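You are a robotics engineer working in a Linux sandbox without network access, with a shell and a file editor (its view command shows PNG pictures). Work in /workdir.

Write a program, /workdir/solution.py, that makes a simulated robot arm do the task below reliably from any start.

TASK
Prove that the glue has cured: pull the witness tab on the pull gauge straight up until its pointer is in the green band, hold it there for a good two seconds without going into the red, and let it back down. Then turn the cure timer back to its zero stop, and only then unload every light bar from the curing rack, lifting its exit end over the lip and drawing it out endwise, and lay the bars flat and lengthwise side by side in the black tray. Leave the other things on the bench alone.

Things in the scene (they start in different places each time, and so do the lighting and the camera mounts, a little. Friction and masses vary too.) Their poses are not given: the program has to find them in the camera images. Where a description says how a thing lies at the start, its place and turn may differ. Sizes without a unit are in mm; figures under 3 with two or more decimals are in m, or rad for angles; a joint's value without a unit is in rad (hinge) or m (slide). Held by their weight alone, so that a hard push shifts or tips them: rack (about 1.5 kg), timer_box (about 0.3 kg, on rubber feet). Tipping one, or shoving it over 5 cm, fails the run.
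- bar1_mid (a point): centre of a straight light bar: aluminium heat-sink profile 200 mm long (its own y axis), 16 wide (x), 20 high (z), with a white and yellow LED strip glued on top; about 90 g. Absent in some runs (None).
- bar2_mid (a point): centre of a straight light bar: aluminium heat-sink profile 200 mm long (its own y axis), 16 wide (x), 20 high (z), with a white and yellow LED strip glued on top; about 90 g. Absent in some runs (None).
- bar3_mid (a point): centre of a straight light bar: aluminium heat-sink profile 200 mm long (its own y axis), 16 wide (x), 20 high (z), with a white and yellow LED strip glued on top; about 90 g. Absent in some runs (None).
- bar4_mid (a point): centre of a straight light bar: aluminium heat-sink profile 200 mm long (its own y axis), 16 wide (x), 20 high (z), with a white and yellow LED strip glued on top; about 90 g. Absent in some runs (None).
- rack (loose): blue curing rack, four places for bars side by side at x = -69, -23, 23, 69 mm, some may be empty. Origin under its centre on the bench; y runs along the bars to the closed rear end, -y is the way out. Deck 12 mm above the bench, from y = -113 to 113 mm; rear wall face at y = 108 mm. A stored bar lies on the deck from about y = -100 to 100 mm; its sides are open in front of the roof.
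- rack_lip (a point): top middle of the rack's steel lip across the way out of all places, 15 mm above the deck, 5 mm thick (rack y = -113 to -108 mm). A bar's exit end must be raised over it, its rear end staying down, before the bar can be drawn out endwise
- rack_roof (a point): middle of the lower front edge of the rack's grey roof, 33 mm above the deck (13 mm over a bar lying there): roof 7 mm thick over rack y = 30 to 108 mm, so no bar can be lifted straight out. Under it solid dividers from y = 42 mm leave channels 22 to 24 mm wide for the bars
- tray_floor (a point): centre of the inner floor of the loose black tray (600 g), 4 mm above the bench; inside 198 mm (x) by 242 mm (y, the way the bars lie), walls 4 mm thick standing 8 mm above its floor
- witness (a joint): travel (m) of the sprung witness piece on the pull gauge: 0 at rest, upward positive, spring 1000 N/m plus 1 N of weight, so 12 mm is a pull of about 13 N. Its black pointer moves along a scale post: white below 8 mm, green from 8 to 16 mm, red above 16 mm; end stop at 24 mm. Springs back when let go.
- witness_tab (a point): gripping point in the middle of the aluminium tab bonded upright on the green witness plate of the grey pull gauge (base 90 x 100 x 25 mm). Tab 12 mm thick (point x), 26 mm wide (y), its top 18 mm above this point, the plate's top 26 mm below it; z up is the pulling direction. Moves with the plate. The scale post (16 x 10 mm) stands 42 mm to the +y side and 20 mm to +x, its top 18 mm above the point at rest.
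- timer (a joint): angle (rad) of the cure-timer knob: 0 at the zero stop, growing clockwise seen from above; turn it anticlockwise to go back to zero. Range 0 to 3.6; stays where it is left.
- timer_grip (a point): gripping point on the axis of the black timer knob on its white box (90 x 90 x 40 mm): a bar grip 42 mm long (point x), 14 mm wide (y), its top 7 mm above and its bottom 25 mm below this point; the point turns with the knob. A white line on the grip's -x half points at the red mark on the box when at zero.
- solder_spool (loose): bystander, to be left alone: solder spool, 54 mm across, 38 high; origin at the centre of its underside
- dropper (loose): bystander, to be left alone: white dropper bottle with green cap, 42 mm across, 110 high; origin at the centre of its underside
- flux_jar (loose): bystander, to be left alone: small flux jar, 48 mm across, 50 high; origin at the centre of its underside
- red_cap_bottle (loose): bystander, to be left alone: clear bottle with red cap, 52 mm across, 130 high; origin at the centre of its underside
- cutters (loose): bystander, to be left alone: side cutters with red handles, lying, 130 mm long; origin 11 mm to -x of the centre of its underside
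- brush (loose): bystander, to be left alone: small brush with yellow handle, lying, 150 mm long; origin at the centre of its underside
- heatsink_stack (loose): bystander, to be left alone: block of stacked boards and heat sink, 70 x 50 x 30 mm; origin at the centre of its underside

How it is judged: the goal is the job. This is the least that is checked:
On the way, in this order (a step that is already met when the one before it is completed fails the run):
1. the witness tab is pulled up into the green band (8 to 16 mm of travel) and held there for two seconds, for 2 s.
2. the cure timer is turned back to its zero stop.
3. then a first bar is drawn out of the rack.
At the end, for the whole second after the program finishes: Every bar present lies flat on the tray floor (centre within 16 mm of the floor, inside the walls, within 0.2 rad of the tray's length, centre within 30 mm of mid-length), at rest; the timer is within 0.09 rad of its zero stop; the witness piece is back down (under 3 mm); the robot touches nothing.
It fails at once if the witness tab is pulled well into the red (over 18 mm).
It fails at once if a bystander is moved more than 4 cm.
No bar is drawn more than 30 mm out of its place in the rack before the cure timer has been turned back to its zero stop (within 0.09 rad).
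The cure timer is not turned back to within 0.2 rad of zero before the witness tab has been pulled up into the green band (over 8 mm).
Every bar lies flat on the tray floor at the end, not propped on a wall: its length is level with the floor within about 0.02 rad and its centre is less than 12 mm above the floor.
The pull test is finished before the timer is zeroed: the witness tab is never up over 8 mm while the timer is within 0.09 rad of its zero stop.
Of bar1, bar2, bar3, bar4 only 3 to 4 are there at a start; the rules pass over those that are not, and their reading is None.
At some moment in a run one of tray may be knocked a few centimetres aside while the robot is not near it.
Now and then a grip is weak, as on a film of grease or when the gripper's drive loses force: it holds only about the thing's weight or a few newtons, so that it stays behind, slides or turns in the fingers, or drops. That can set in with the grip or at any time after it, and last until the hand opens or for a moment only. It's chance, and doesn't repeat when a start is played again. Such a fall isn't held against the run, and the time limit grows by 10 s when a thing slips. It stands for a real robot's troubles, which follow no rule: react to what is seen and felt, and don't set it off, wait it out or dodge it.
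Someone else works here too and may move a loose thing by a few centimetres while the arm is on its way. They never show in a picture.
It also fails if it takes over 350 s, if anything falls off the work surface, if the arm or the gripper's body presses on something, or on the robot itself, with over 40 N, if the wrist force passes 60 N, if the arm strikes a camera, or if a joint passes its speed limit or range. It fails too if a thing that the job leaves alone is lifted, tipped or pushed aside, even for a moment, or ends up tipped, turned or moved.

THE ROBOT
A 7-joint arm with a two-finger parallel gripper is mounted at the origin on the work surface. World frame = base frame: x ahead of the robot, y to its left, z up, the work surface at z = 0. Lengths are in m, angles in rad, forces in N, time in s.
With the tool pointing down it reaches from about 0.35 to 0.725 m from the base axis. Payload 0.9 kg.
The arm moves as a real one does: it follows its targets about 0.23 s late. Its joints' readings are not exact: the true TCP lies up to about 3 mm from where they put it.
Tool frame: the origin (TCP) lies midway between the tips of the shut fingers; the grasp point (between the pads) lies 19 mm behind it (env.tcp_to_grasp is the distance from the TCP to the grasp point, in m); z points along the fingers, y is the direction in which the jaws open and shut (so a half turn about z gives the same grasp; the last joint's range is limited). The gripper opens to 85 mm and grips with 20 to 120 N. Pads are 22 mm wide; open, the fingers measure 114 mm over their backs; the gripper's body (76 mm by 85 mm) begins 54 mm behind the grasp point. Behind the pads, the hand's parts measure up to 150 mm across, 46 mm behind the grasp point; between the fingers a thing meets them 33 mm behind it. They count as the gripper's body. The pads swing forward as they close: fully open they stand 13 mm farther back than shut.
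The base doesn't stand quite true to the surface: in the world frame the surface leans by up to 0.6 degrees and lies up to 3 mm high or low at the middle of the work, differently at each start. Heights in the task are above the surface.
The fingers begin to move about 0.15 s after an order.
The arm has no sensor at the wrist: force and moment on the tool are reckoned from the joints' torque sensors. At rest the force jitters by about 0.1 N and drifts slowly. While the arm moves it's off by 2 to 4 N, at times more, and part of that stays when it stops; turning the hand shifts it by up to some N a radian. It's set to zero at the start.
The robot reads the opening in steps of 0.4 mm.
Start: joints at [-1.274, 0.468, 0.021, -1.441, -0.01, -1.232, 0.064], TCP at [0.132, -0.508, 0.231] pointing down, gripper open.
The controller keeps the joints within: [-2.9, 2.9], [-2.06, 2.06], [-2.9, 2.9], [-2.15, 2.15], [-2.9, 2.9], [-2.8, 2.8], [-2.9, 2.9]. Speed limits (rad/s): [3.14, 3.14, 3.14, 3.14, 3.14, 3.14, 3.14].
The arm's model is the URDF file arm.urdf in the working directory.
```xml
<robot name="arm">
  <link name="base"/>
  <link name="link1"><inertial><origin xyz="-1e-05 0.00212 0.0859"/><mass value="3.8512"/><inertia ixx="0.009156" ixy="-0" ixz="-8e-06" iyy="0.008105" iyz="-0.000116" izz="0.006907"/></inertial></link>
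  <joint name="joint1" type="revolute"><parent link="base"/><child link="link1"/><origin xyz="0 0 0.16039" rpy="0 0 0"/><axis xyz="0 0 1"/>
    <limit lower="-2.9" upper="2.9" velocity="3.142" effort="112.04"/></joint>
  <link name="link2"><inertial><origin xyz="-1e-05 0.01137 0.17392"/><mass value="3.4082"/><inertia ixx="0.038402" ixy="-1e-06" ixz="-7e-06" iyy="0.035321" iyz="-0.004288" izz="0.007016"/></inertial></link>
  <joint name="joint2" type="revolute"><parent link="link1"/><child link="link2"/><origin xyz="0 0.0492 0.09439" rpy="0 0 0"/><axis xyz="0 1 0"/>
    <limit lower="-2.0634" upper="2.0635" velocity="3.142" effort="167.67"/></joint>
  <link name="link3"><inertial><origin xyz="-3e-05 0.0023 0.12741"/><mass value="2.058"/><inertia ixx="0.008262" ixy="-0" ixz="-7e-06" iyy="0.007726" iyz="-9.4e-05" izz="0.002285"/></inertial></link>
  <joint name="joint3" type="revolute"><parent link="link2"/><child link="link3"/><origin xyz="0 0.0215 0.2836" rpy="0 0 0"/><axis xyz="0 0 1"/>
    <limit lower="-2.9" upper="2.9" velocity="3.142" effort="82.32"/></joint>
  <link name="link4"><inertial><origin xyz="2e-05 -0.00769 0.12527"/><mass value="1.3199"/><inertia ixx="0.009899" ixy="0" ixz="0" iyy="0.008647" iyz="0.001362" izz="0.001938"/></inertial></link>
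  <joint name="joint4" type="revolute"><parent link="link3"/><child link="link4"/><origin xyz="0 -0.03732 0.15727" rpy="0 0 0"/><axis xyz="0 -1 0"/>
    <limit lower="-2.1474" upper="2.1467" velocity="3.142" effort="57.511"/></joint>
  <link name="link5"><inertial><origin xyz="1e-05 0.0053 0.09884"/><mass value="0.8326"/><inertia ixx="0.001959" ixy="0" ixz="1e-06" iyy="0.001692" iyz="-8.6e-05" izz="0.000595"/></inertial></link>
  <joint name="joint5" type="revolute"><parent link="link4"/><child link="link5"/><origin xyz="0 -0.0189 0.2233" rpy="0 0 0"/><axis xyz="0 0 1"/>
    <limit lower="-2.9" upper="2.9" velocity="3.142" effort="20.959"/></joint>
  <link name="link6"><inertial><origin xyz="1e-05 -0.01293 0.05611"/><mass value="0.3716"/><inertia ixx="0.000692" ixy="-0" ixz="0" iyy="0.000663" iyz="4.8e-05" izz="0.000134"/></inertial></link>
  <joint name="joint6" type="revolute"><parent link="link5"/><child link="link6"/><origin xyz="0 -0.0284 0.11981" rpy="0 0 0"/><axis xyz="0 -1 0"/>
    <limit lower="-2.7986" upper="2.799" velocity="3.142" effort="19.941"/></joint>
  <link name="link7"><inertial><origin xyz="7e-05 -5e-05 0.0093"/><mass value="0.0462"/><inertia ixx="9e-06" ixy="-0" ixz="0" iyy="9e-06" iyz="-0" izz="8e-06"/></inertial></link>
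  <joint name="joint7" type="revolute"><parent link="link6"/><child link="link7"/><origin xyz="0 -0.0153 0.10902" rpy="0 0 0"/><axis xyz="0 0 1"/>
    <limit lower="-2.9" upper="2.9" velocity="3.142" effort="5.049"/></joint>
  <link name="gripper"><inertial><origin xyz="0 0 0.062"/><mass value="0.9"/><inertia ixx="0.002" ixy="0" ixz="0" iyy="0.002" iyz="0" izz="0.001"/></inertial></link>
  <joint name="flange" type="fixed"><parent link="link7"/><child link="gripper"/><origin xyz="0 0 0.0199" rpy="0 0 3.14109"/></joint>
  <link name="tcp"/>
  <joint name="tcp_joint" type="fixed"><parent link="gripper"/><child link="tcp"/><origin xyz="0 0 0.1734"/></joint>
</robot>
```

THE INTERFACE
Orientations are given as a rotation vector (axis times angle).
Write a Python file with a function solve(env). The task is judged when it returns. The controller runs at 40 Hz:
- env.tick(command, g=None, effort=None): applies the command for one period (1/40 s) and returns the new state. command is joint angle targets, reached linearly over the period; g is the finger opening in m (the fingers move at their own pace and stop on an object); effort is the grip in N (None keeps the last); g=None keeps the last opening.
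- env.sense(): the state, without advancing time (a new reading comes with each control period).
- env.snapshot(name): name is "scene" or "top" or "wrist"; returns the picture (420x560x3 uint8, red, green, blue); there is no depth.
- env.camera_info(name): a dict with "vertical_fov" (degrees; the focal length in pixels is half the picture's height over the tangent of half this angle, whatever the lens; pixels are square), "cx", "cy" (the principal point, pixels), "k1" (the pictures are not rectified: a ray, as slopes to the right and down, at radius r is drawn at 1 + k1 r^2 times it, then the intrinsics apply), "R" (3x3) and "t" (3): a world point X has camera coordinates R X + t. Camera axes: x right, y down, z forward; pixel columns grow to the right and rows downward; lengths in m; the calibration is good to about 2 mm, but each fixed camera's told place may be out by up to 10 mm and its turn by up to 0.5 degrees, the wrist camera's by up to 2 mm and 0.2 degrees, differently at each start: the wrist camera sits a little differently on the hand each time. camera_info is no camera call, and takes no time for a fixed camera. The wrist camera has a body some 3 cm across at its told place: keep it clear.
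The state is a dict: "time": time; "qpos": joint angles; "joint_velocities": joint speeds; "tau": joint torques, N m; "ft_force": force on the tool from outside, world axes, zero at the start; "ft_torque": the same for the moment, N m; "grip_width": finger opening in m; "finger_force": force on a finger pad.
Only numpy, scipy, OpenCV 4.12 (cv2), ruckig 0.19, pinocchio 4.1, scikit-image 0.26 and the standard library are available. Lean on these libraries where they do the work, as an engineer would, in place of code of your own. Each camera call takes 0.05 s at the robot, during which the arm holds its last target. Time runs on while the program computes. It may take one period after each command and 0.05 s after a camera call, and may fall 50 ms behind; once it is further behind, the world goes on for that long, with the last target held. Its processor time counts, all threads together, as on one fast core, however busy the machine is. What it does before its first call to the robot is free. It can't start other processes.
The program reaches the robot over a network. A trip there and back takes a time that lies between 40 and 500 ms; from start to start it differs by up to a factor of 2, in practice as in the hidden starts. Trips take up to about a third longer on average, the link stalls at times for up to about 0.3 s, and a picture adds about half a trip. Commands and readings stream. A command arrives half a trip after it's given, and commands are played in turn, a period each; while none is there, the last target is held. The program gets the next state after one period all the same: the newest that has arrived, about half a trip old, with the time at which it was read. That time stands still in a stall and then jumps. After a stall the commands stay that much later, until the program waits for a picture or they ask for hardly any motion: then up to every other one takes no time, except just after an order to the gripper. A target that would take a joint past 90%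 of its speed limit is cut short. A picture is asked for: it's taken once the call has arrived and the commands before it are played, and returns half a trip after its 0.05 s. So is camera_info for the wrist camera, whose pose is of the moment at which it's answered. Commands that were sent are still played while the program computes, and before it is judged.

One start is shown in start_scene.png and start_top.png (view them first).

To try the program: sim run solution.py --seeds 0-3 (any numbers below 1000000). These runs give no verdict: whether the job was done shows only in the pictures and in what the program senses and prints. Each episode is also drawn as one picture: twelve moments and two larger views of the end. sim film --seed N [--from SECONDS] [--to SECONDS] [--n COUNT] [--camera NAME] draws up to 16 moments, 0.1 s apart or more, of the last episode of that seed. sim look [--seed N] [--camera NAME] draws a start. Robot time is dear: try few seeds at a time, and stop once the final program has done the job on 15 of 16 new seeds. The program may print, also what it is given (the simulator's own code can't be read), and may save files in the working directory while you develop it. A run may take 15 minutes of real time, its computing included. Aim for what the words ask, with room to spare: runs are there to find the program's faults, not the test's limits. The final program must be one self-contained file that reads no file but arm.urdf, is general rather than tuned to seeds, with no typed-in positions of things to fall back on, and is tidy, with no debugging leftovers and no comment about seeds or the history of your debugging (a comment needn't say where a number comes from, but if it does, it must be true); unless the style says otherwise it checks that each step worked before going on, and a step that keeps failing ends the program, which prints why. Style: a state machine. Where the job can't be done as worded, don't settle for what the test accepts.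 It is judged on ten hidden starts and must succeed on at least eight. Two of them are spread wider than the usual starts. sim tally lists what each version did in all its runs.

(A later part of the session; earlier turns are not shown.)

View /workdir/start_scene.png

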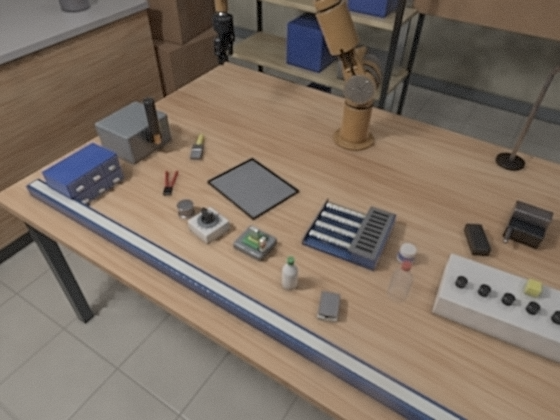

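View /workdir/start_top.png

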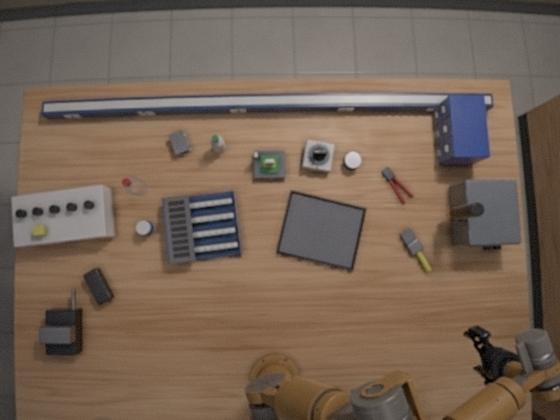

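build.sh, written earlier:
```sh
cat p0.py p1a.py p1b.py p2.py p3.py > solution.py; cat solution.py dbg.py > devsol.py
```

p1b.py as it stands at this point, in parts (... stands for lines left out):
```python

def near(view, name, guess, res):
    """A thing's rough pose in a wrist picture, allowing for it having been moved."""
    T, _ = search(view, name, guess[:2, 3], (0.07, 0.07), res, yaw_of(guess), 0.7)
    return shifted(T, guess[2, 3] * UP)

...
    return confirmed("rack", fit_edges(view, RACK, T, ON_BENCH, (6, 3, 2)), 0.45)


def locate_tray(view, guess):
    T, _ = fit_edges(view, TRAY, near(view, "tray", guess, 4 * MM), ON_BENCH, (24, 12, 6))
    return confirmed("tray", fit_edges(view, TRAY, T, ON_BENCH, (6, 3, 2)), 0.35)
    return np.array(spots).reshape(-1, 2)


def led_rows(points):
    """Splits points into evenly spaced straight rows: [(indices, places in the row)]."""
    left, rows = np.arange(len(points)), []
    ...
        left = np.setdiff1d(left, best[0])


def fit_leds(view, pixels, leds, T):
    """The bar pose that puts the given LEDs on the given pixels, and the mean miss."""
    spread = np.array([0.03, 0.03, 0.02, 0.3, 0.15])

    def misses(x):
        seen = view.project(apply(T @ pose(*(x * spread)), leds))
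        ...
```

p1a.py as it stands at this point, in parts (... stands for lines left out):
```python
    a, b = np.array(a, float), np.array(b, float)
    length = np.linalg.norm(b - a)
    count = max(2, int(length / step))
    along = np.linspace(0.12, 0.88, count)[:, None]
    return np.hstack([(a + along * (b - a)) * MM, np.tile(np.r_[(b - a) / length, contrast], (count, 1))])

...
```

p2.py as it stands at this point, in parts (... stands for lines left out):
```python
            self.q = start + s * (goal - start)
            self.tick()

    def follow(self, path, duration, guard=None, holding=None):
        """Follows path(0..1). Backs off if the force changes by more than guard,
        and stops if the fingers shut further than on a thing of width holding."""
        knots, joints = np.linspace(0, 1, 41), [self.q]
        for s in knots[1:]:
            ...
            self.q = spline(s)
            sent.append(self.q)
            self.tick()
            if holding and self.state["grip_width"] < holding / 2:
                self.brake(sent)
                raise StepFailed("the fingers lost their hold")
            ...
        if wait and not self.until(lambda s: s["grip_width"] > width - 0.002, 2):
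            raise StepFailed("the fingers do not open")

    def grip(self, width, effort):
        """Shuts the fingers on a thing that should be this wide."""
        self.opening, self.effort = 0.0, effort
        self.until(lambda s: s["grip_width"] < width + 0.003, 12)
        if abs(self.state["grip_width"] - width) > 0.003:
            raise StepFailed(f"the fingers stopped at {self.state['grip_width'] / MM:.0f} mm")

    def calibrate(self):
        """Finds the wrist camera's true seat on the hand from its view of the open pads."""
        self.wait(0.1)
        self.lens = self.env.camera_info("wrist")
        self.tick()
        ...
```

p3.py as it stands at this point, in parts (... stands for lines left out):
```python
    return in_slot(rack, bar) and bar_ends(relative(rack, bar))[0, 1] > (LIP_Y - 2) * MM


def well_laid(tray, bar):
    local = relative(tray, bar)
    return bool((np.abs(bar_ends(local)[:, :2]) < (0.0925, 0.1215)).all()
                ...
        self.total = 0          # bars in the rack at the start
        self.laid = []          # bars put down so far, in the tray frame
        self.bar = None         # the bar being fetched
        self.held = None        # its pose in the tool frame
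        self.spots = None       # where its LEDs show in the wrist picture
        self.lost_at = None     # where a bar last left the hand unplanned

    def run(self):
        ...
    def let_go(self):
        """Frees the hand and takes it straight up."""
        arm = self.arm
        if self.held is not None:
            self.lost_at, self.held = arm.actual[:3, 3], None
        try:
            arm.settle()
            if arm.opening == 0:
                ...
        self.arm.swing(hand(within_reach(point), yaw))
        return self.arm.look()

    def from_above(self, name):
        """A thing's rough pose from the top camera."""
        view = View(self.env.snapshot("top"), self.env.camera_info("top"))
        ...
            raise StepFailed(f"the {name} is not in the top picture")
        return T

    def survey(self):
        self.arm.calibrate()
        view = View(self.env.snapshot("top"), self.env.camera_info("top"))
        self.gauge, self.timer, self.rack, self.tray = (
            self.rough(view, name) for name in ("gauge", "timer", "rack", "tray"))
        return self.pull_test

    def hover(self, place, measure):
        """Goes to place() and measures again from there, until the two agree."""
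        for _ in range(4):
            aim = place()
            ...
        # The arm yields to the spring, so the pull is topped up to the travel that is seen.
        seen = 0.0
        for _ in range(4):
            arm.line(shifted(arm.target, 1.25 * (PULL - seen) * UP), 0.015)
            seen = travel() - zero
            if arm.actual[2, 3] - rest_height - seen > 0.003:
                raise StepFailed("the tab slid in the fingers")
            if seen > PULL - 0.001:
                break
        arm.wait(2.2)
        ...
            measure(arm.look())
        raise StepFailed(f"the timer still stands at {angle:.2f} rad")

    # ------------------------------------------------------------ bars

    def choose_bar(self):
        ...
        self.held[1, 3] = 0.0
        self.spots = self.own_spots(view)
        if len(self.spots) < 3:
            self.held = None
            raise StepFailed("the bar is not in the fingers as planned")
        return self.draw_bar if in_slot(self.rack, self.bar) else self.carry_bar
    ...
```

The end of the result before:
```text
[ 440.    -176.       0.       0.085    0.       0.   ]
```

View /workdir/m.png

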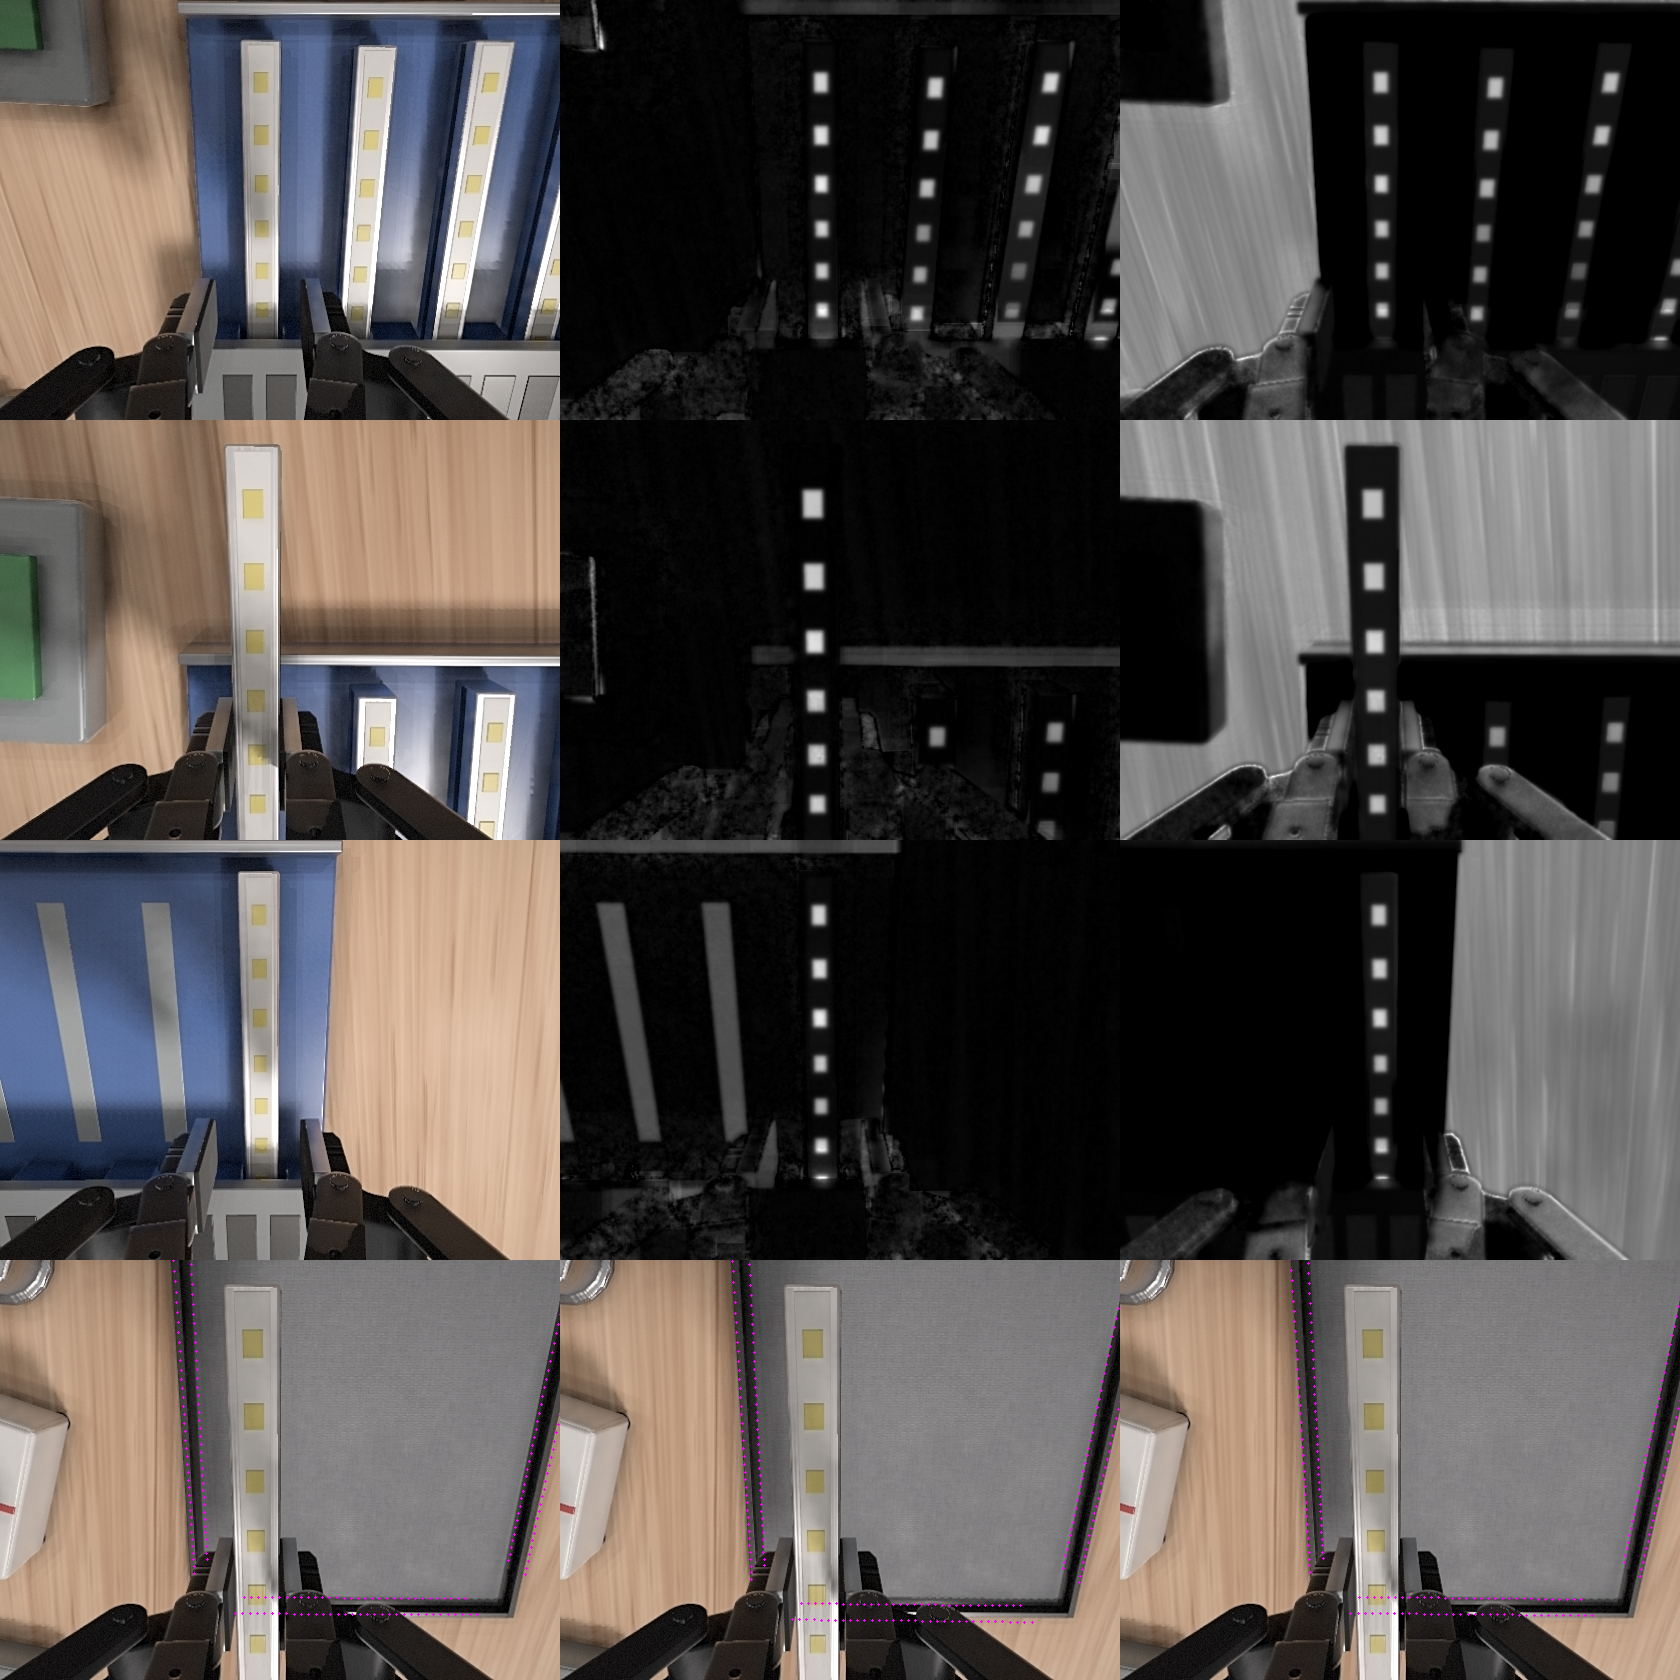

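```bash
cd /workdir; python - <<'E'
s=open('p1b.py').read()
a=s.index('def locate_tray'); b=s.index('def led_rows')
s=s[:a]+'''def locate_tray(view, guess, tcp):
    """The tray, from those of its edges that the hand at tcp and a bar in it cannot hide."""
    T = near(view, "tray", guess, 4 * MM)
    pixels = view.project(apply(T, TRAY[:, :3]))
    right, down = (pixels - view.project(tcp)).T / view.f
    hidden = (np.abs(right) < 0.09) | ((np.abs(right) < 0.2) & (down > -0.06)) | (down > 0.1)
    probes = TRAY[~hidden & (np.abs(pixels - view.c) < view.c).all(1)]
    if len(probes) < 0.25 * len(TRAY):
        raise StepFailed("too little of the tray is in sight")
    T, _ = fit_edges(view, probes, T, ON_BENCH, (20, 10, 6))
    return confirmed("tray", fit_edges(view, probes, T, ON_BENCH, (5, 3, 2)), 0.5)


def led_spots(view):
    """Pixel centres of small yellow patches on white, the paler ones in glare included."""
    _, warmth, green = np.moveaxis(features(cv2.GaussianBlur(view.image, (0, 0), 0.8)), -1, 0)
    yellow = cv2.morphologyEx(green, cv2.MORPH_TOPHAT, np.ones((31, 31), np.uint8))
    spots = []
    for level in (0.15, 0.11, 0.08):
        count, labels, boxes, _ = cv2.connectedComponentsWithStats((yellow > level).astype(np.uint8))
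        known = {labels[round(y), round(x)] for x, y in spots}
        for label in set(range(1, count)) - known:
            x, y, w, h, area = boxes[label]
            if area < 16 or max(w, h) > min(36, 2.2 * min(w, h)) or area < 0.45 * w * h:
                continue
            if min(x, y, labels.shape[1] - x - w, labels.shape[0] - y - h) < 3:
                continue
            window = np.s_[y - 3:y + h + 3, x - 3:x + w + 3]
            inside = labels[window] == label
            if np.median(warmth[window][inside]) - np.median(warmth[window][~inside]) > level:
                rows, cols = np.nonzero(inside)
                spots.append((x - 3 + cols.mean(), y - 3 + rows.mean()))
    return np.array(spots).reshape(-1, 2)


'''+s[b:]
s=s.replace('''def fit_leds(view, pixels, leds, T):
    """The bar pose that puts the given LEDs on the given pixels, and the mean miss."""
    spread = np.array([0.03, 0.03, 0.02, 0.3, 0.15])
''','''def fit_leds(view, pixels, leds, T, spread=(0.03, 0.03, 0.02, 0.3, 0.1)):
    """The bar pose near T that puts the given LEDs on the given pixels, and the mean miss."""
''')
s=s.replace("guess[:2, 3], (0.07, 0.07)","guess[:2, 3], (0.08, 0.08)")
open('p1b.py','w').write(s)
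s=open('p1a.py').read()
s=s.replace("np.linspace(0.12, 0.88, count)[:, None]","(np.arange(count)[:, None] + 1) / (count + 1)")
open('p1a.py','w').write(s)

s=open('p2.py').read()
s=s.replace("def follow(self, path, duration, guard=None, holding=None):","def follow(self, path, duration, guard=None, holding=False):")
s=s.replace('''        and stops if the fingers shut further than on a thing of width holding."""''','''        and, when holding a thing, stops if the fingers shut on nothing."""''')
s=s.replace('< holding / 2','< 0.008')
a=s.index('    def grip('); b=s.index('    def calibrate')
s=s[:a]+'''    def grip(self, width, effort):
        """Shuts the fingers on a thing that should be about this wide."""
        self.opening, self.effort = 0.0, effort
        self.until(lambda s: s["grip_width"] < width + 0.004, 12)
        if abs(self.state["grip_width"] - width) > 0.004:
            raise StepFailed(f"the fingers stopped at {self.state['grip_width'] / MM:.0f} mm")
        if not self.until(lambda s: s["finger_force"] > effort / 2, 1, 0.3):
            raise StepFailed(f"the grip is weak, {self.state['finger_force']:.0f} N")

'''+s[b:]
open('p2.py','w').write(s)

s=open('p3.py').read()
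s=s.replace("1.25 * (PULL","1.4 * (PULL").replace("seen > PULL - 0.001:","seen > PULL - 0.0015:")
a=s.index('    def from_above'); b=s.index('    def hover')
s=s[:a]+'''    def survey(self):
        """Calibrates the wrist camera and finds the things roughly in the top picture."""
        self.arm.calibrate()
        view = View(self.env.snapshot("top"), self.env.camera_info("top"))
        self.gauge, self.timer, self.rack, self.tray = (
            locate_roughly(view, name) for name in ("gauge", "timer", "rack", "tray"))
        return self.pull_test

'''+s[b:]
a=s.index('    # ------------------------------------------------------------ bars')
s=s[:a]+'''    # ------------------------------------------------------------ fetching a bar

    def choose_bar(self):
        """Looks over the rack and picks the next bar: a displaced one first, else the farthest."""
        self.arm.open(0.032, wait=False)
        view = self.look_from(apply(self.rack, (0, -0.015, 0.18)), yaw_of(self.rack) - np.pi / 2)
        self.rack = locate_rack(view, self.rack)
        bars = [bar for bar in find_bars(view, self.rack) if on_rack(self.rack, bar)]
        if not self.total and len(bars) < 3:
            raise StepFailed(f"only {len(bars)} bars are seen in the rack")
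        self.total = max(self.total, len(bars) + len(self.laid))
        self.rack_empty = not bars
        if not bars:
            return self.inspect_tray
        self.bar = max(bars, key=lambda bar: (not stored(self.rack, bar), np.hypot(*bar[:2, 3])))
        return self.grasp_bar

    def grasp_bar(self):
        arm, slotted = self.arm, in_slot(self.rack, self.bar)

        def facing(bar):
            """The same bar, end for end if joint 7 could not reach it otherwise."""
            least = np.arctan2(bar[1, 3], bar[0, 3]) - 1.2
            return bar if (yaw_of(bar) - least) % (2 * np.pi) < np.pi else bar @ pose(yaw=np.pi)

        def over(height):
            """In the middle, for balance, but never close to the roof."""
            along = min(0.0, -0.004 - relative(self.rack, self.bar)[1, 3]) if slotted else 0.0
            return self.bar @ hand((0, along, height * MM), -np.pi / 2)

        arm.open(0.032 if slotted else 0.036, wait=False)
        if not slotted:
            self.bar = facing(self.bar)
            arm.swing(hand(np.r_[self.bar[:2, 3], CLEAR], yaw_of(self.bar) - np.pi / 2))
        arm.line(over(55 if slotted else 75), guard=20)
        view = arm.look()
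        self.bar = same_bar(view, self.bar, self.rack)
        if slotted:
            self.bar = seated(view, self.bar, self.rack)
        else:
            arm.line(over(40), 0.1, guard=12)
        arm.line(over(5 if slotted else 7), 0.06, guard=12)
        arm.settle()
        arm.grip(0.018, 30)

        view = arm.look()
        held = relative(arm.actual, self.bar)
        held[1, 3] = 0.0
        spots = led_spots(view)
        self.spots = spots[cdist(spots, view.project(apply(arm.actual @ held, LEDS))).min(1) < 10]
        if slotted and len(self.spots) < 3:
            raise StepFailed("the bar is not in the fingers as planned")
        self.held = held
        return self.draw_bar if slotted else self.carry_bar

    def unmoved(self, view):
        """Whether the held bar's LEDs show where they did when it was gripped."""
        spots = led_spots(view)
        if not len(spots):
            return False
        shifts = cdist(self.spots, spots).min(1)
        return np.sum(shifts < 4) >= 3 and shifts[np.argmin(self.spots[:, 1])] < 4

    def move_bar(self, T, speed, **checks):
        self.arm.line(T @ np.linalg.inv(self.held), speed, holding=True, **checks)

    def draw_bar(self):
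        """Raises the exit end over the lip and draws the bar out from under the roof."""
        arm, to_tool = self.arm, np.linalg.inv(self.held)
        x, first, _ = bar_ends(relative(self.rack, self.bar))[1]
        x = SLOTS[np.argmin(np.abs(SLOTS * MM - x))] * MM
        last = min(first, (ROOF_Y - 18) * MM)
        # The guard is wider here because the press of the closing pads comes off.
        self.move_bar(self.rack @ drawn_pose(x, first), 0.03, turning=0.15, guard=22)
        if not self.unmoved(arm.look()):
            raise StepFailed("the bar's end did not come up with the hand")
        arm.follow(lambda s: self.rack @ drawn_pose(x, first + s * (last - first)) @ to_tool,
                   (first - last) / 0.06, guard=12, holding=True)
        if not self.unmoved(arm.look()):
            raise StepFailed("the bar slid in the fingers")
        return self.carry_bar

    # ------------------------------------------------------------ laying it down

    def free_lane(self):
        """The place across the tray for the next bar."""
        taken = [bar_ends(bar)[:, 0] for bar in self.laid]

        def room(x):
            return min((max(ends.min() - x, x - ends.max()) for ends in taken), default=1.0)

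        places = np.linspace(0.072, -0.072, 73)
        return next((x for x in [*LANES, *places] if room(x) >= LANE_ROOM), max(places, key=room))

    def carry_bar(self):
        bar = self.arm.target @ self.held
        self.move_bar(pose(*bar[:2, 3], CARRY, yaw_of(bar)), 0.12, guard=22)
        self.move_bar(self.tray @ pose(self.free_lane(), -0.012, CARRY), 0.25, guard=20)
        return self.check_lane

    def check_lane(self):
        """Looks at the tray, which may have been knocked aside, and at the bar in the hand."""
        view, expected = self.arm.look(), self.tray
        if len(self.spots) >= 3 and not self.unmoved(view):
            self.say("the bar has moved in the fingers")
            self.held = relative(self.arm.actual, same_bar(view, self.arm.actual @ self.held, None, 0.06))
            self.spots = self.spots[:0]
        try:
            self.tray = locate_tray(view, self.tray, self.arm.actual[:3, 3])
        except StepFailed:
            view = self.look_from(apply(self.tray, (0, -0.01, 0.22)), yaw_of(self.tray) - np.pi / 2)
            self.tray = locate_tray(view, self.tray, self.arm.actual[:3, 3])
            self.move_bar(self.tray @ pose(self.free_lane(), 0, CARRY), 0.2, guard=20)
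        seen = [relative(self.tray, bar) for bar in find_bars(view, self.rack) if bar[2, 3] < 0.04]
        self.laid = [next((bar for bar in seen if abs(bar[0, 3] - known[0, 3]) < 0.02), known)
                     for known in self.laid]
        if np.linalg.norm((self.tray - expected)[:2, 3]) > 0.025:
            self.say("the tray has moved")
            return self.carry_bar
        return self.lay_bar

    def lay_bar(self):
        arm, lane = self.arm, self.free_lane()
        self.move_bar(self.tray @ pose(lane, 0, 0.045), 0.12, guard=15)
        self.move_bar(self.tray @ pose(lane, 0, (TRAY_FLOOR + 1) * MM), 0.05, guard=12)
        arm.settle()
        self.laid.append(relative(self.tray, arm.target @ self.held))
        self.held = None
        arm.open(max(0.026, arm.state["grip_width"] + 0.008))
        self.say(f"bar {len(self.laid)} of {self.total} is put down")
        arm.rise_to(0.12)
        return self.choose_bar

    # ------------------------------------------------------------ checking and tidying up

    def strays(self, bars):
        return [bar for bar in bars if not in_slot(self.rack, bar) and not well_laid(self.tray, bar)]

    def inspect_tray(self):
        """Counts the bars that lie well, and goes after any that does not."""
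        view = self.look_from(apply(self.tray, (0, -0.01, 0.22)), yaw_of(self.tray) - np.pi / 2)
        self.tray = locate_tray(view, self.tray, self.arm.actual[:3, 3])
        bars = all_bars(view, self.rack)
        self.laid = [relative(self.tray, bar) for bar in bars if well_laid(self.tray, bar)]
        self.say(f"{len(self.laid)} of {self.total} bars lie well in the tray")
        if len(self.laid) >= self.total:
            return None if self.rack_empty else self.choose_bar
        if strays := self.strays(bars):
            self.bar = max(strays, key=lambda bar: bar[2, 3])
            return self.grasp_bar
        return self.search_bench

    def search_bench(self):
        """Looks for a dropped bar along the way from the tray to the rack."""
        start, end = self.tray[:3, 3], apply(self.rack, (0, -0.1, 0))
        places = [(start + end) / 2, end]
        if self.rack_empty:
            places += [place + (x, 0, 0) for x in (-0.14, 0.14) for place in (end, start)]
            places += [start + (0, -0.15, 0)]
        for place in places:
            view = self.look_from(np.r_[place[:2], 0.22], yaw_of(self.rack) - np.pi / 2)
            if strays := self.strays(all_bars(view, self.rack)):
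                self.bar = max(strays, key=lambda bar: bar[2, 3])
                return self.grasp_bar
        if self.rack_empty:
            raise StepFailed("a bar is missing")
        return self.choose_bar


def solve(env):
    Job(env).run()
'''
a=s.index('        self.lost_at = None'); b=s.index('    def say')
s=s[:a]+'''        self.rack_empty = False

    def run(self):
        # Where to start over after a failure, if not in the same state.
        fallback = {self.grasp_bar: self.choose_bar, self.draw_bar: self.choose_bar,
                    self.carry_bar: self.inspect_tray, self.check_lane: self.inspect_tray,
                    self.lay_bar: self.inspect_tray, self.search_bench: self.choose_bar}
        failures, state = Counter(), self.survey
        while state:
            try:
                state = state()
            except StepFailed as why:
                step = (state.__name__, len(self.laid))
                failures[step] += 1
                self.say(f"{state.__name__} failed: {why}")
                self.let_go()
                if failures[step] >= MOST_FAILURES:
                    self.say(f"giving up: {state.__name__} keeps failing ({why})")
                    return
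                state = fallback.get(state, state)
        self.say("job done")

'''+s[b:]
s=s.replace('''        if self.held is not None:
            self.lost_at, self.held = arm.actual[:3, 3], None
''','''        self.held = None
''')
s=s.replace('''def well_laid''','''def on_rack(rack, bar):
    """Whether some part of the bar is over the rack."""
    points = np.linspace(*bar_ends(relative(rack, bar)), 9)
    return bool((np.abs(points[:, :2]) < (0.103, 0.113)).all(1).any())


def seated(view, bar, rack):
    """A slotted bar's pose, given that its rear end is on the deck and the rest on the deck or the lip."""
    x, rear_y, _ = bar_ends(local := relative(rack, bar))[1]
    slope = 0.0 if stored(rack, bar) else np.arctan2((LIP_TOP - DECK) * MM, rear_y - LIP_Y * MM)
    guess = rack @ pose(x, rear_y, DECK * MM, yaw_of(local), -slope) @ pose(y=-0.1)
    return fit_leds(view, view.project(apply(bar, LEDS[:6])), LEDS[:6], guess, (0.03, 0.03, 0, 0.3, 0))[0]


def same_bar(view, bar, rack, leeway=0.007):
    """Measures a known bar afresh; it may have slid by leeway along itself."""
    for found in all_bars(view, rack, bar[2, 3] + BAR_TOP * MM):
        if found[:3, 1] @ bar[:3, 1] < 0:
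            found = found @ pose(yaw=np.pi)
        if (np.abs(relative(bar, found)[:3, 3]) < (0.006, leeway, 0.02)).all():
            return found
    raise StepFailed("the bar is not where it was seen")


def well_laid''')
open('p3.py','w').write(s)
s=open('p1b.py').read()
s=s.replace('''def near(''','''def locate_roughly(view, name):
    """A thing's rough pose anywhere in the arm's working area."""
    T, score = search(view, name, (0.52, 0.0), (0.28, 0.48))
    if score < 0.55:
        raise StepFailed(f"the {name} is not in the top picture")
    return T


def near(''')
s+='''
def all_bars(view, rack, height=0.028):
    return find_bars(view, rack, height)

'''
open('p1b.py','w').write(s)
E
sed -i 's/self.held, None, 0.06/self.held, self.rack, 0.06/' p3.py
cat > inj1.py <<'E'

# ---- injected drops (development only)
_survey=Job.survey
def survey(j): _survey(j); j.arm.swing(hand(within_reach(np.r_[j.tray[:2,3],.2]),-1.57)); return j.choose_bar
Job.survey=survey
_carry=Job.carry_bar; N=[0]
def carry_bar(j):
    N[0]+=1; a=j.arm
    if N[0]==1:   # real drop at speed, early in the carry
        t=Arm.tick; n=[0]
        def tick(a):
            n[0]+=1
            if n[0]==52: a.opening=.03
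            if n[0]==68: a.opening=0; Arm.tick=t
            t(a)
        Arm.tick=tick
    if N[0] in (3,4):   # topple onto the side: in the tray, then on the bench
        bar=a.target@j.held
        j.move_bar(pose(*bar[:2,3],CARRY,yaw_of(bar)),.12)
        T=j.tray@pose(-.02,0,0,.05) if N[0]==3 else pose(*((j.tray[:2,3]+j.rack[:2,3])/2+[-.02,-.02]),0,1.3)
        j.move_bar(shifted(T,CARRY*UP),.25); j.move_bar(T@pose(z=.055,pitch=-.85),.1); a.settle(); a.open(.045); a.wait(.5); j.held=None
        a.rise_to(.12); a.line(hand(a.target[:3,3],-1.57))
        if N[0]==3: return j.choose_bar
        for P in (j.tray,T):
            j.look_from(apply(P,(0,0,.22)),-1.57)
        a.swing(T@hand((0,0,.16),-np.pi/2));a.line(T@hand((0,0,.075),-np.pi/2)); a.look()
        return None
    return _carry(j)
Job.carry_bar=carry_bar
E
sh build.sh; cat devsol.py inj1.py > devinj.py; time sim run devinj.py --seeds 3; cat $(ls -t d/run*.txt | head -1)
```

```text
seed 3: ran (95.64 s, 1.09 s of it while the program computed)
  peaks (forces smoothed over 0.04 s; joint_speed as a share of its limit): {'wrist_N': 10.04, 'joint_speed': 0.52}; upsets: ['tray was moved 25 mm at 2.9 s', 'tray knocked at 44.7 s']
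  printed:
      17.4 s  carry_bar failed: the fingers lost their hold
      20.6 s  0 of 4 bars lie well in the tray
      24.5 s  grasp_bar failed: the bar is not where it was seen
      43.0 s  bar 1 of 4 is put down
      58.3 s  carry_bar failed: the place [ 0.403 -0.162  0.064] is out of reach
      61.3 s  1 of 4 bars lie well in the tray
      65.2 s  grasp_bar failed: the bar is not where it was seen
      94.1 s  job done
    d/run_790703
seed 3 drawn, picture: /workdir/pics/film_17_3.png
1 run
   0.2 mount [  81.951    6.632 -142.458    1.57    -0.322   -0.001]
   5.5 view 0 look_from F [ 0.937 -1.413 -2.281] w 0.032 ff 0.0
   5.5   rack [436.288 241.561  -4.324   0.015   0.      0.   ] 0.82
   5.5    bar [-23.511  -1.139  11.954  -0.003   0.009   0.   ] z 7.6
   5.5    bar [68.654 -0.173 13.35   0.008  0.045  0.   ] z 9.0
   5.5    bar [-69.549   1.693  11.731  -0.006   0.021  -0.   ] z 7.4
   5.5    bar [22.63   0.243 12.621 -0.     0.029  0.   ] z 8.3
   6.6 move [505. 236.  64.] guard 20 max dF 3.5
   7.5 view 1 grasp_bar F [-0.656 -1.907 -1.814] w 0.032 ff 0.0
   7.5    bar [68.435 -1.224 12.587 -0.002  0.021  0.   ] z 8.3
   7.5    bar [-23.967  -1.891  11.595  -0.004   0.005   0.   ] z 7.3
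   7.5    bar [22.327 -0.829 12.367 -0.005  0.012  0.   ] z 8.0
   8.7 move [505. 239.  13.] guard 12 max dF 3.0
  10.6 view 2 grasp_bar F [-1.291 -0.775  6.358] w 0.0152 ff 32.5
  11.5 move [505. 240.  24.] guard 22 max dF 10.4
  12.5 view 3 draw_bar F [ 0.057 -0.769 -3.612] w 0.0152 ff 31.5
  14.2 move [507. 154.  31.] guard 12 max dF 2.9
  14.9 view 4 draw_bar F [-1.478 -0.236 -3.225] w 0.0152 ff 31.5
  15.9 move [507. 154.  95.] guard 22 max dF 3.5
  17.4 move [ 503. -174.   95.] guard 20 max dF 4.1
  17.4 SAY carry_bar failed: the fingers lost their hold
  19.1 move [ 503. -174.  120.] guard None max dF 0.3
  20.6 view 5 look_from F [-0.455 -0.906 -2.727] w 0.030000000000000002 ff 0.0
  20.6   tray [ 426.413 -158.682   -7.729    0.029    0.       0.   ] 0.95
  20.6 SAY 0 of 4 bars lie well in the tray
  22.4 view 6 look_from F [-0.173 -0.951 -0.88 ] w 0.030000000000000002 ff 0.0
  22.4    bar [  65.698 -250.968   16.39    -0.064    0.08     0.   ] z 12.1
  22.4    bar [-21.9    -1.286  13.939  -0.003   0.005  -0.   ] z 9.6
  22.4    bar [24.496  3.755 10.257 -0.003  0.013  0.   ] z 5.9
  23.4 move [505. -14.  87.] guard 20 max dF 2.5
  24.5 view 7 grasp_bar F [-0.495 -0.147 -1.115] w 0.036000000000000004 ff 0.0
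  24.5    bar [  69.057 -188.972   21.112   -0.06     0.087    0.   ] z 16.8
  24.5 SAY grasp_bar failed: the bar is not where it was seen
  25.2 move [505. -14. 120.] guard None max dF 0.2
  27.2 view 8 look_from F [ 0.615 -2.205 -1.775] w 0.032 ff 0.0
  27.2   rack [436.267 241.676  -4.324   0.015   0.      0.   ] 0.73
  27.2    bar [-23.516  -1.002  11.993  -0.005   0.022   0.   ] z 7.7
  27.2    bar [-69.591   0.791  11.55   -0.002  -0.006  -0.   ] z 7.2
  27.2    bar [22.687  0.215 11.944 -0.     0.03  -0.   ] z 7.6
  28.2 move [459. 236.  62.] guard 20 max dF 3.9
  29.2 view 9 grasp_bar F [-0.132 -0.241 -1.467] w 0.032 ff 0.0
  29.2    bar [-23.975  -3.313  11.224   0.006  -0.033   0.   ] z 6.9
  29.2    bar [22.354 -1.165 12.774 -0.003  0.018  0.   ] z 8.5
  29.2    bar [-69.938   0.541  11.34   -0.009   0.016   0.   ] z 7.0
  30.4 move [459. 238.  13.] guard 12 max dF 2.7
  32.4 view 10 grasp_bar F [-0.18  -0.461  7.523] w 0.0152 ff 32.6
  33.3 move [459. 239.  24.] guard 22 max dF 11.1
  34.3 view 11 draw_bar F [ 0.094  0.007 -4.006] w 0.0152 ff 31.4
  36.0 move [461. 154.  31.] guard 12 max dF 3.4
  36.9 view 12 draw_bar F [ 0.081 -0.603 -2.844] w 0.0152 ff 31.4
  37.7 move [461. 153.  95.] guard 22 max dF 2.5
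  39.4 move [ 490. -171.   87.] guard 20 max dF 3.7
  40.4 view 13 check_lane F [-0.941 -1.101 -3.243] w 0.0152 ff 31.4
  40.4   tray [ 425.121 -159.986   -6.652    0.029    0.       0.   ] 0.89
  40.9 move [ 488. -161.   43.] guard 15 max dF 3.3
  42.1 move [ 488. -161.    3.] guard 12 max dF 4.1
  43.0 SAY bar 1 of 4 is put down
  43.9 move [ 488. -161.  120.] guard None max dF 2.6
  46.2 view 14 look_from F [-0.546 -1.995 -2.166] w 0.032 ff 0.0
  46.2   rack [436.559 241.739  -4.119   0.016   0.      0.   ] 0.74
  46.2    bar [-23.564  -0.647  11.577  -0.005   0.028  -0.   ] z 7.5
  46.2    bar [-69.805   1.922  10.648  -0.007   0.024  -0.   ] z 6.5
  47.2 move [413. 236.  62.] guard 20 max dF 3.0
  48.3 view 15 grasp_bar F [ 0.379 -0.504 -1.762] w 0.032 ff 0.0
  48.3    bar [-23.835  -3.767  11.606  -0.006  -0.035   0.   ] z 7.5
  48.3    bar [-70.068   0.284  11.134  -0.007   0.015   0.   ] z 7.0
  49.4 move [413. 237.  13.] guard 12 max dF 2.9
  51.5 view 16 grasp_bar F [-0.382 -1.306  6.049] w 0.0152 ff 32.3
  52.4 move [414. 238.  24.] guard 22 max dF 10.2
  53.3 view 17 draw_bar F [-0.446 -1.854 -3.082] w 0.0152 ff 31.1
  55.0 move [415. 155.  31.] guard 12 max dF 3.0
  55.9 view 18 draw_bar F [-1.638 -0.601 -1.941] w 0.0152 ff 31.1
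  56.7 move [415. 154.  95.] guard None max dF 3.9
  58.3 move [ 405. -162.   88.] guard None max dF 3.7
  58.3 move [ 405. -162.   88.] guard None max dF 0.0
  58.3 SAY carry_bar failed: the place [ 0.403 -0.162  0.064] is out of reach
  59.7 move [ 405. -162.  120.] guard None max dF 0.7
  61.3 view 19 look_from F [-0.227 -1.093 -1.359] w 0.030000000000000002 ff 0.0
  61.3   tray [ 400.611 -160.668   -8.088    0.029    0.       0.   ] 0.88
  61.3    bar [  26.907 -400.469    2.611    0.025    0.015    0.   ] z -1.5
  61.3 SAY 1 of 4 bars lie well in the tray
  63.2 view 20 look_from F [-1.346 -0.904 -0.809] w 0.030000000000000002 ff 0.0
  63.2    bar [  53.508 -211.315   20.031   -0.207    0.072    0.   ] z 15.9
  63.2    bar [  25.453 -401.189    3.338    0.018   -0.009    0.   ] z -0.8
  64.1 move [492.  26.  91.] guard 20 max dF 4.3
  65.2 view 21 grasp_bar F [-1.429 -1.634 -0.522] w 0.036000000000000004 ff 0.0
  65.2    bar [  57.372 -190.966   20.101   -0.204    0.093    0.   ] z 16.0
  65.2 SAY grasp_bar failed: the bar is not where it was seen
  65.8 move [492.  26. 120.] guard None max dF 0.4
  68.0 view 22 look_from F [-0.645 -1.24  -2.261] w 0.032 ff 0.0
  68.0   rack [436.247 241.524  -4.259   0.016   0.      0.   ] 0.77
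  68.0    bar [-69.708   2.18   11.158  -0.008   0.032   0.   ] z 6.9
  69.0 move [367. 235.  62.] guard 20 max dF 3.2
  70.1 view 23 grasp_bar F [ 0.304 -0.592 -1.333] w 0.032 ff 0.0
  70.1    bar [-69.513   0.085  11.978  -0.005   0.016  -0.   ] z 7.7
  71.2 move [367. 236.  13.] guard 12 max dF 2.3
  73.4 view 24 grasp_bar F [-1.939 -0.849 10.204] w 0.0152 ff 32.4
  74.3 move [367. 237.  24.] guard 22 max dF 12.7
  75.3 view 25 draw_bar F [ 0.406 -1.552 -2.936] w 0.0152 ff 30.9
  77.1 move [369. 151.  31.] guard 12 max dF 3.6
  78.0 view 26 draw_bar F [-1.407 -1.818 -4.401] w 0.0152 ff 30.9
  78.8 move [369. 150.  95.] guard None max dF 3.1
  80.7 move [402.  19.  95.] guard None max dF 3.2
  82.4 move [401.  16.  58.] guard None max dF 4.8
  84.7 move [401.  16. 120.] guard None max dF 2.4
  87.3 move [401.  16. 120.] guard None max dF 3.6
  89.2 view 27 look_from F [ 0.071 -0.415 -3.141] w 0.0448 ff 0.0
  91.1 view 28 look_from F [ 0.147 -1.45  -2.325] w 0.0448 ff 0.0
  92.7 move [398.  20.  75.] guard None max dF 2.7
  94.1 view 29 carry_bar F [-0.763 -1.041 -0.18 ] w 0.0448 ff 0.0
  94.1 SAY job done

real	4m21.112s
user	0m0.066s
sys	0m0.031s
```

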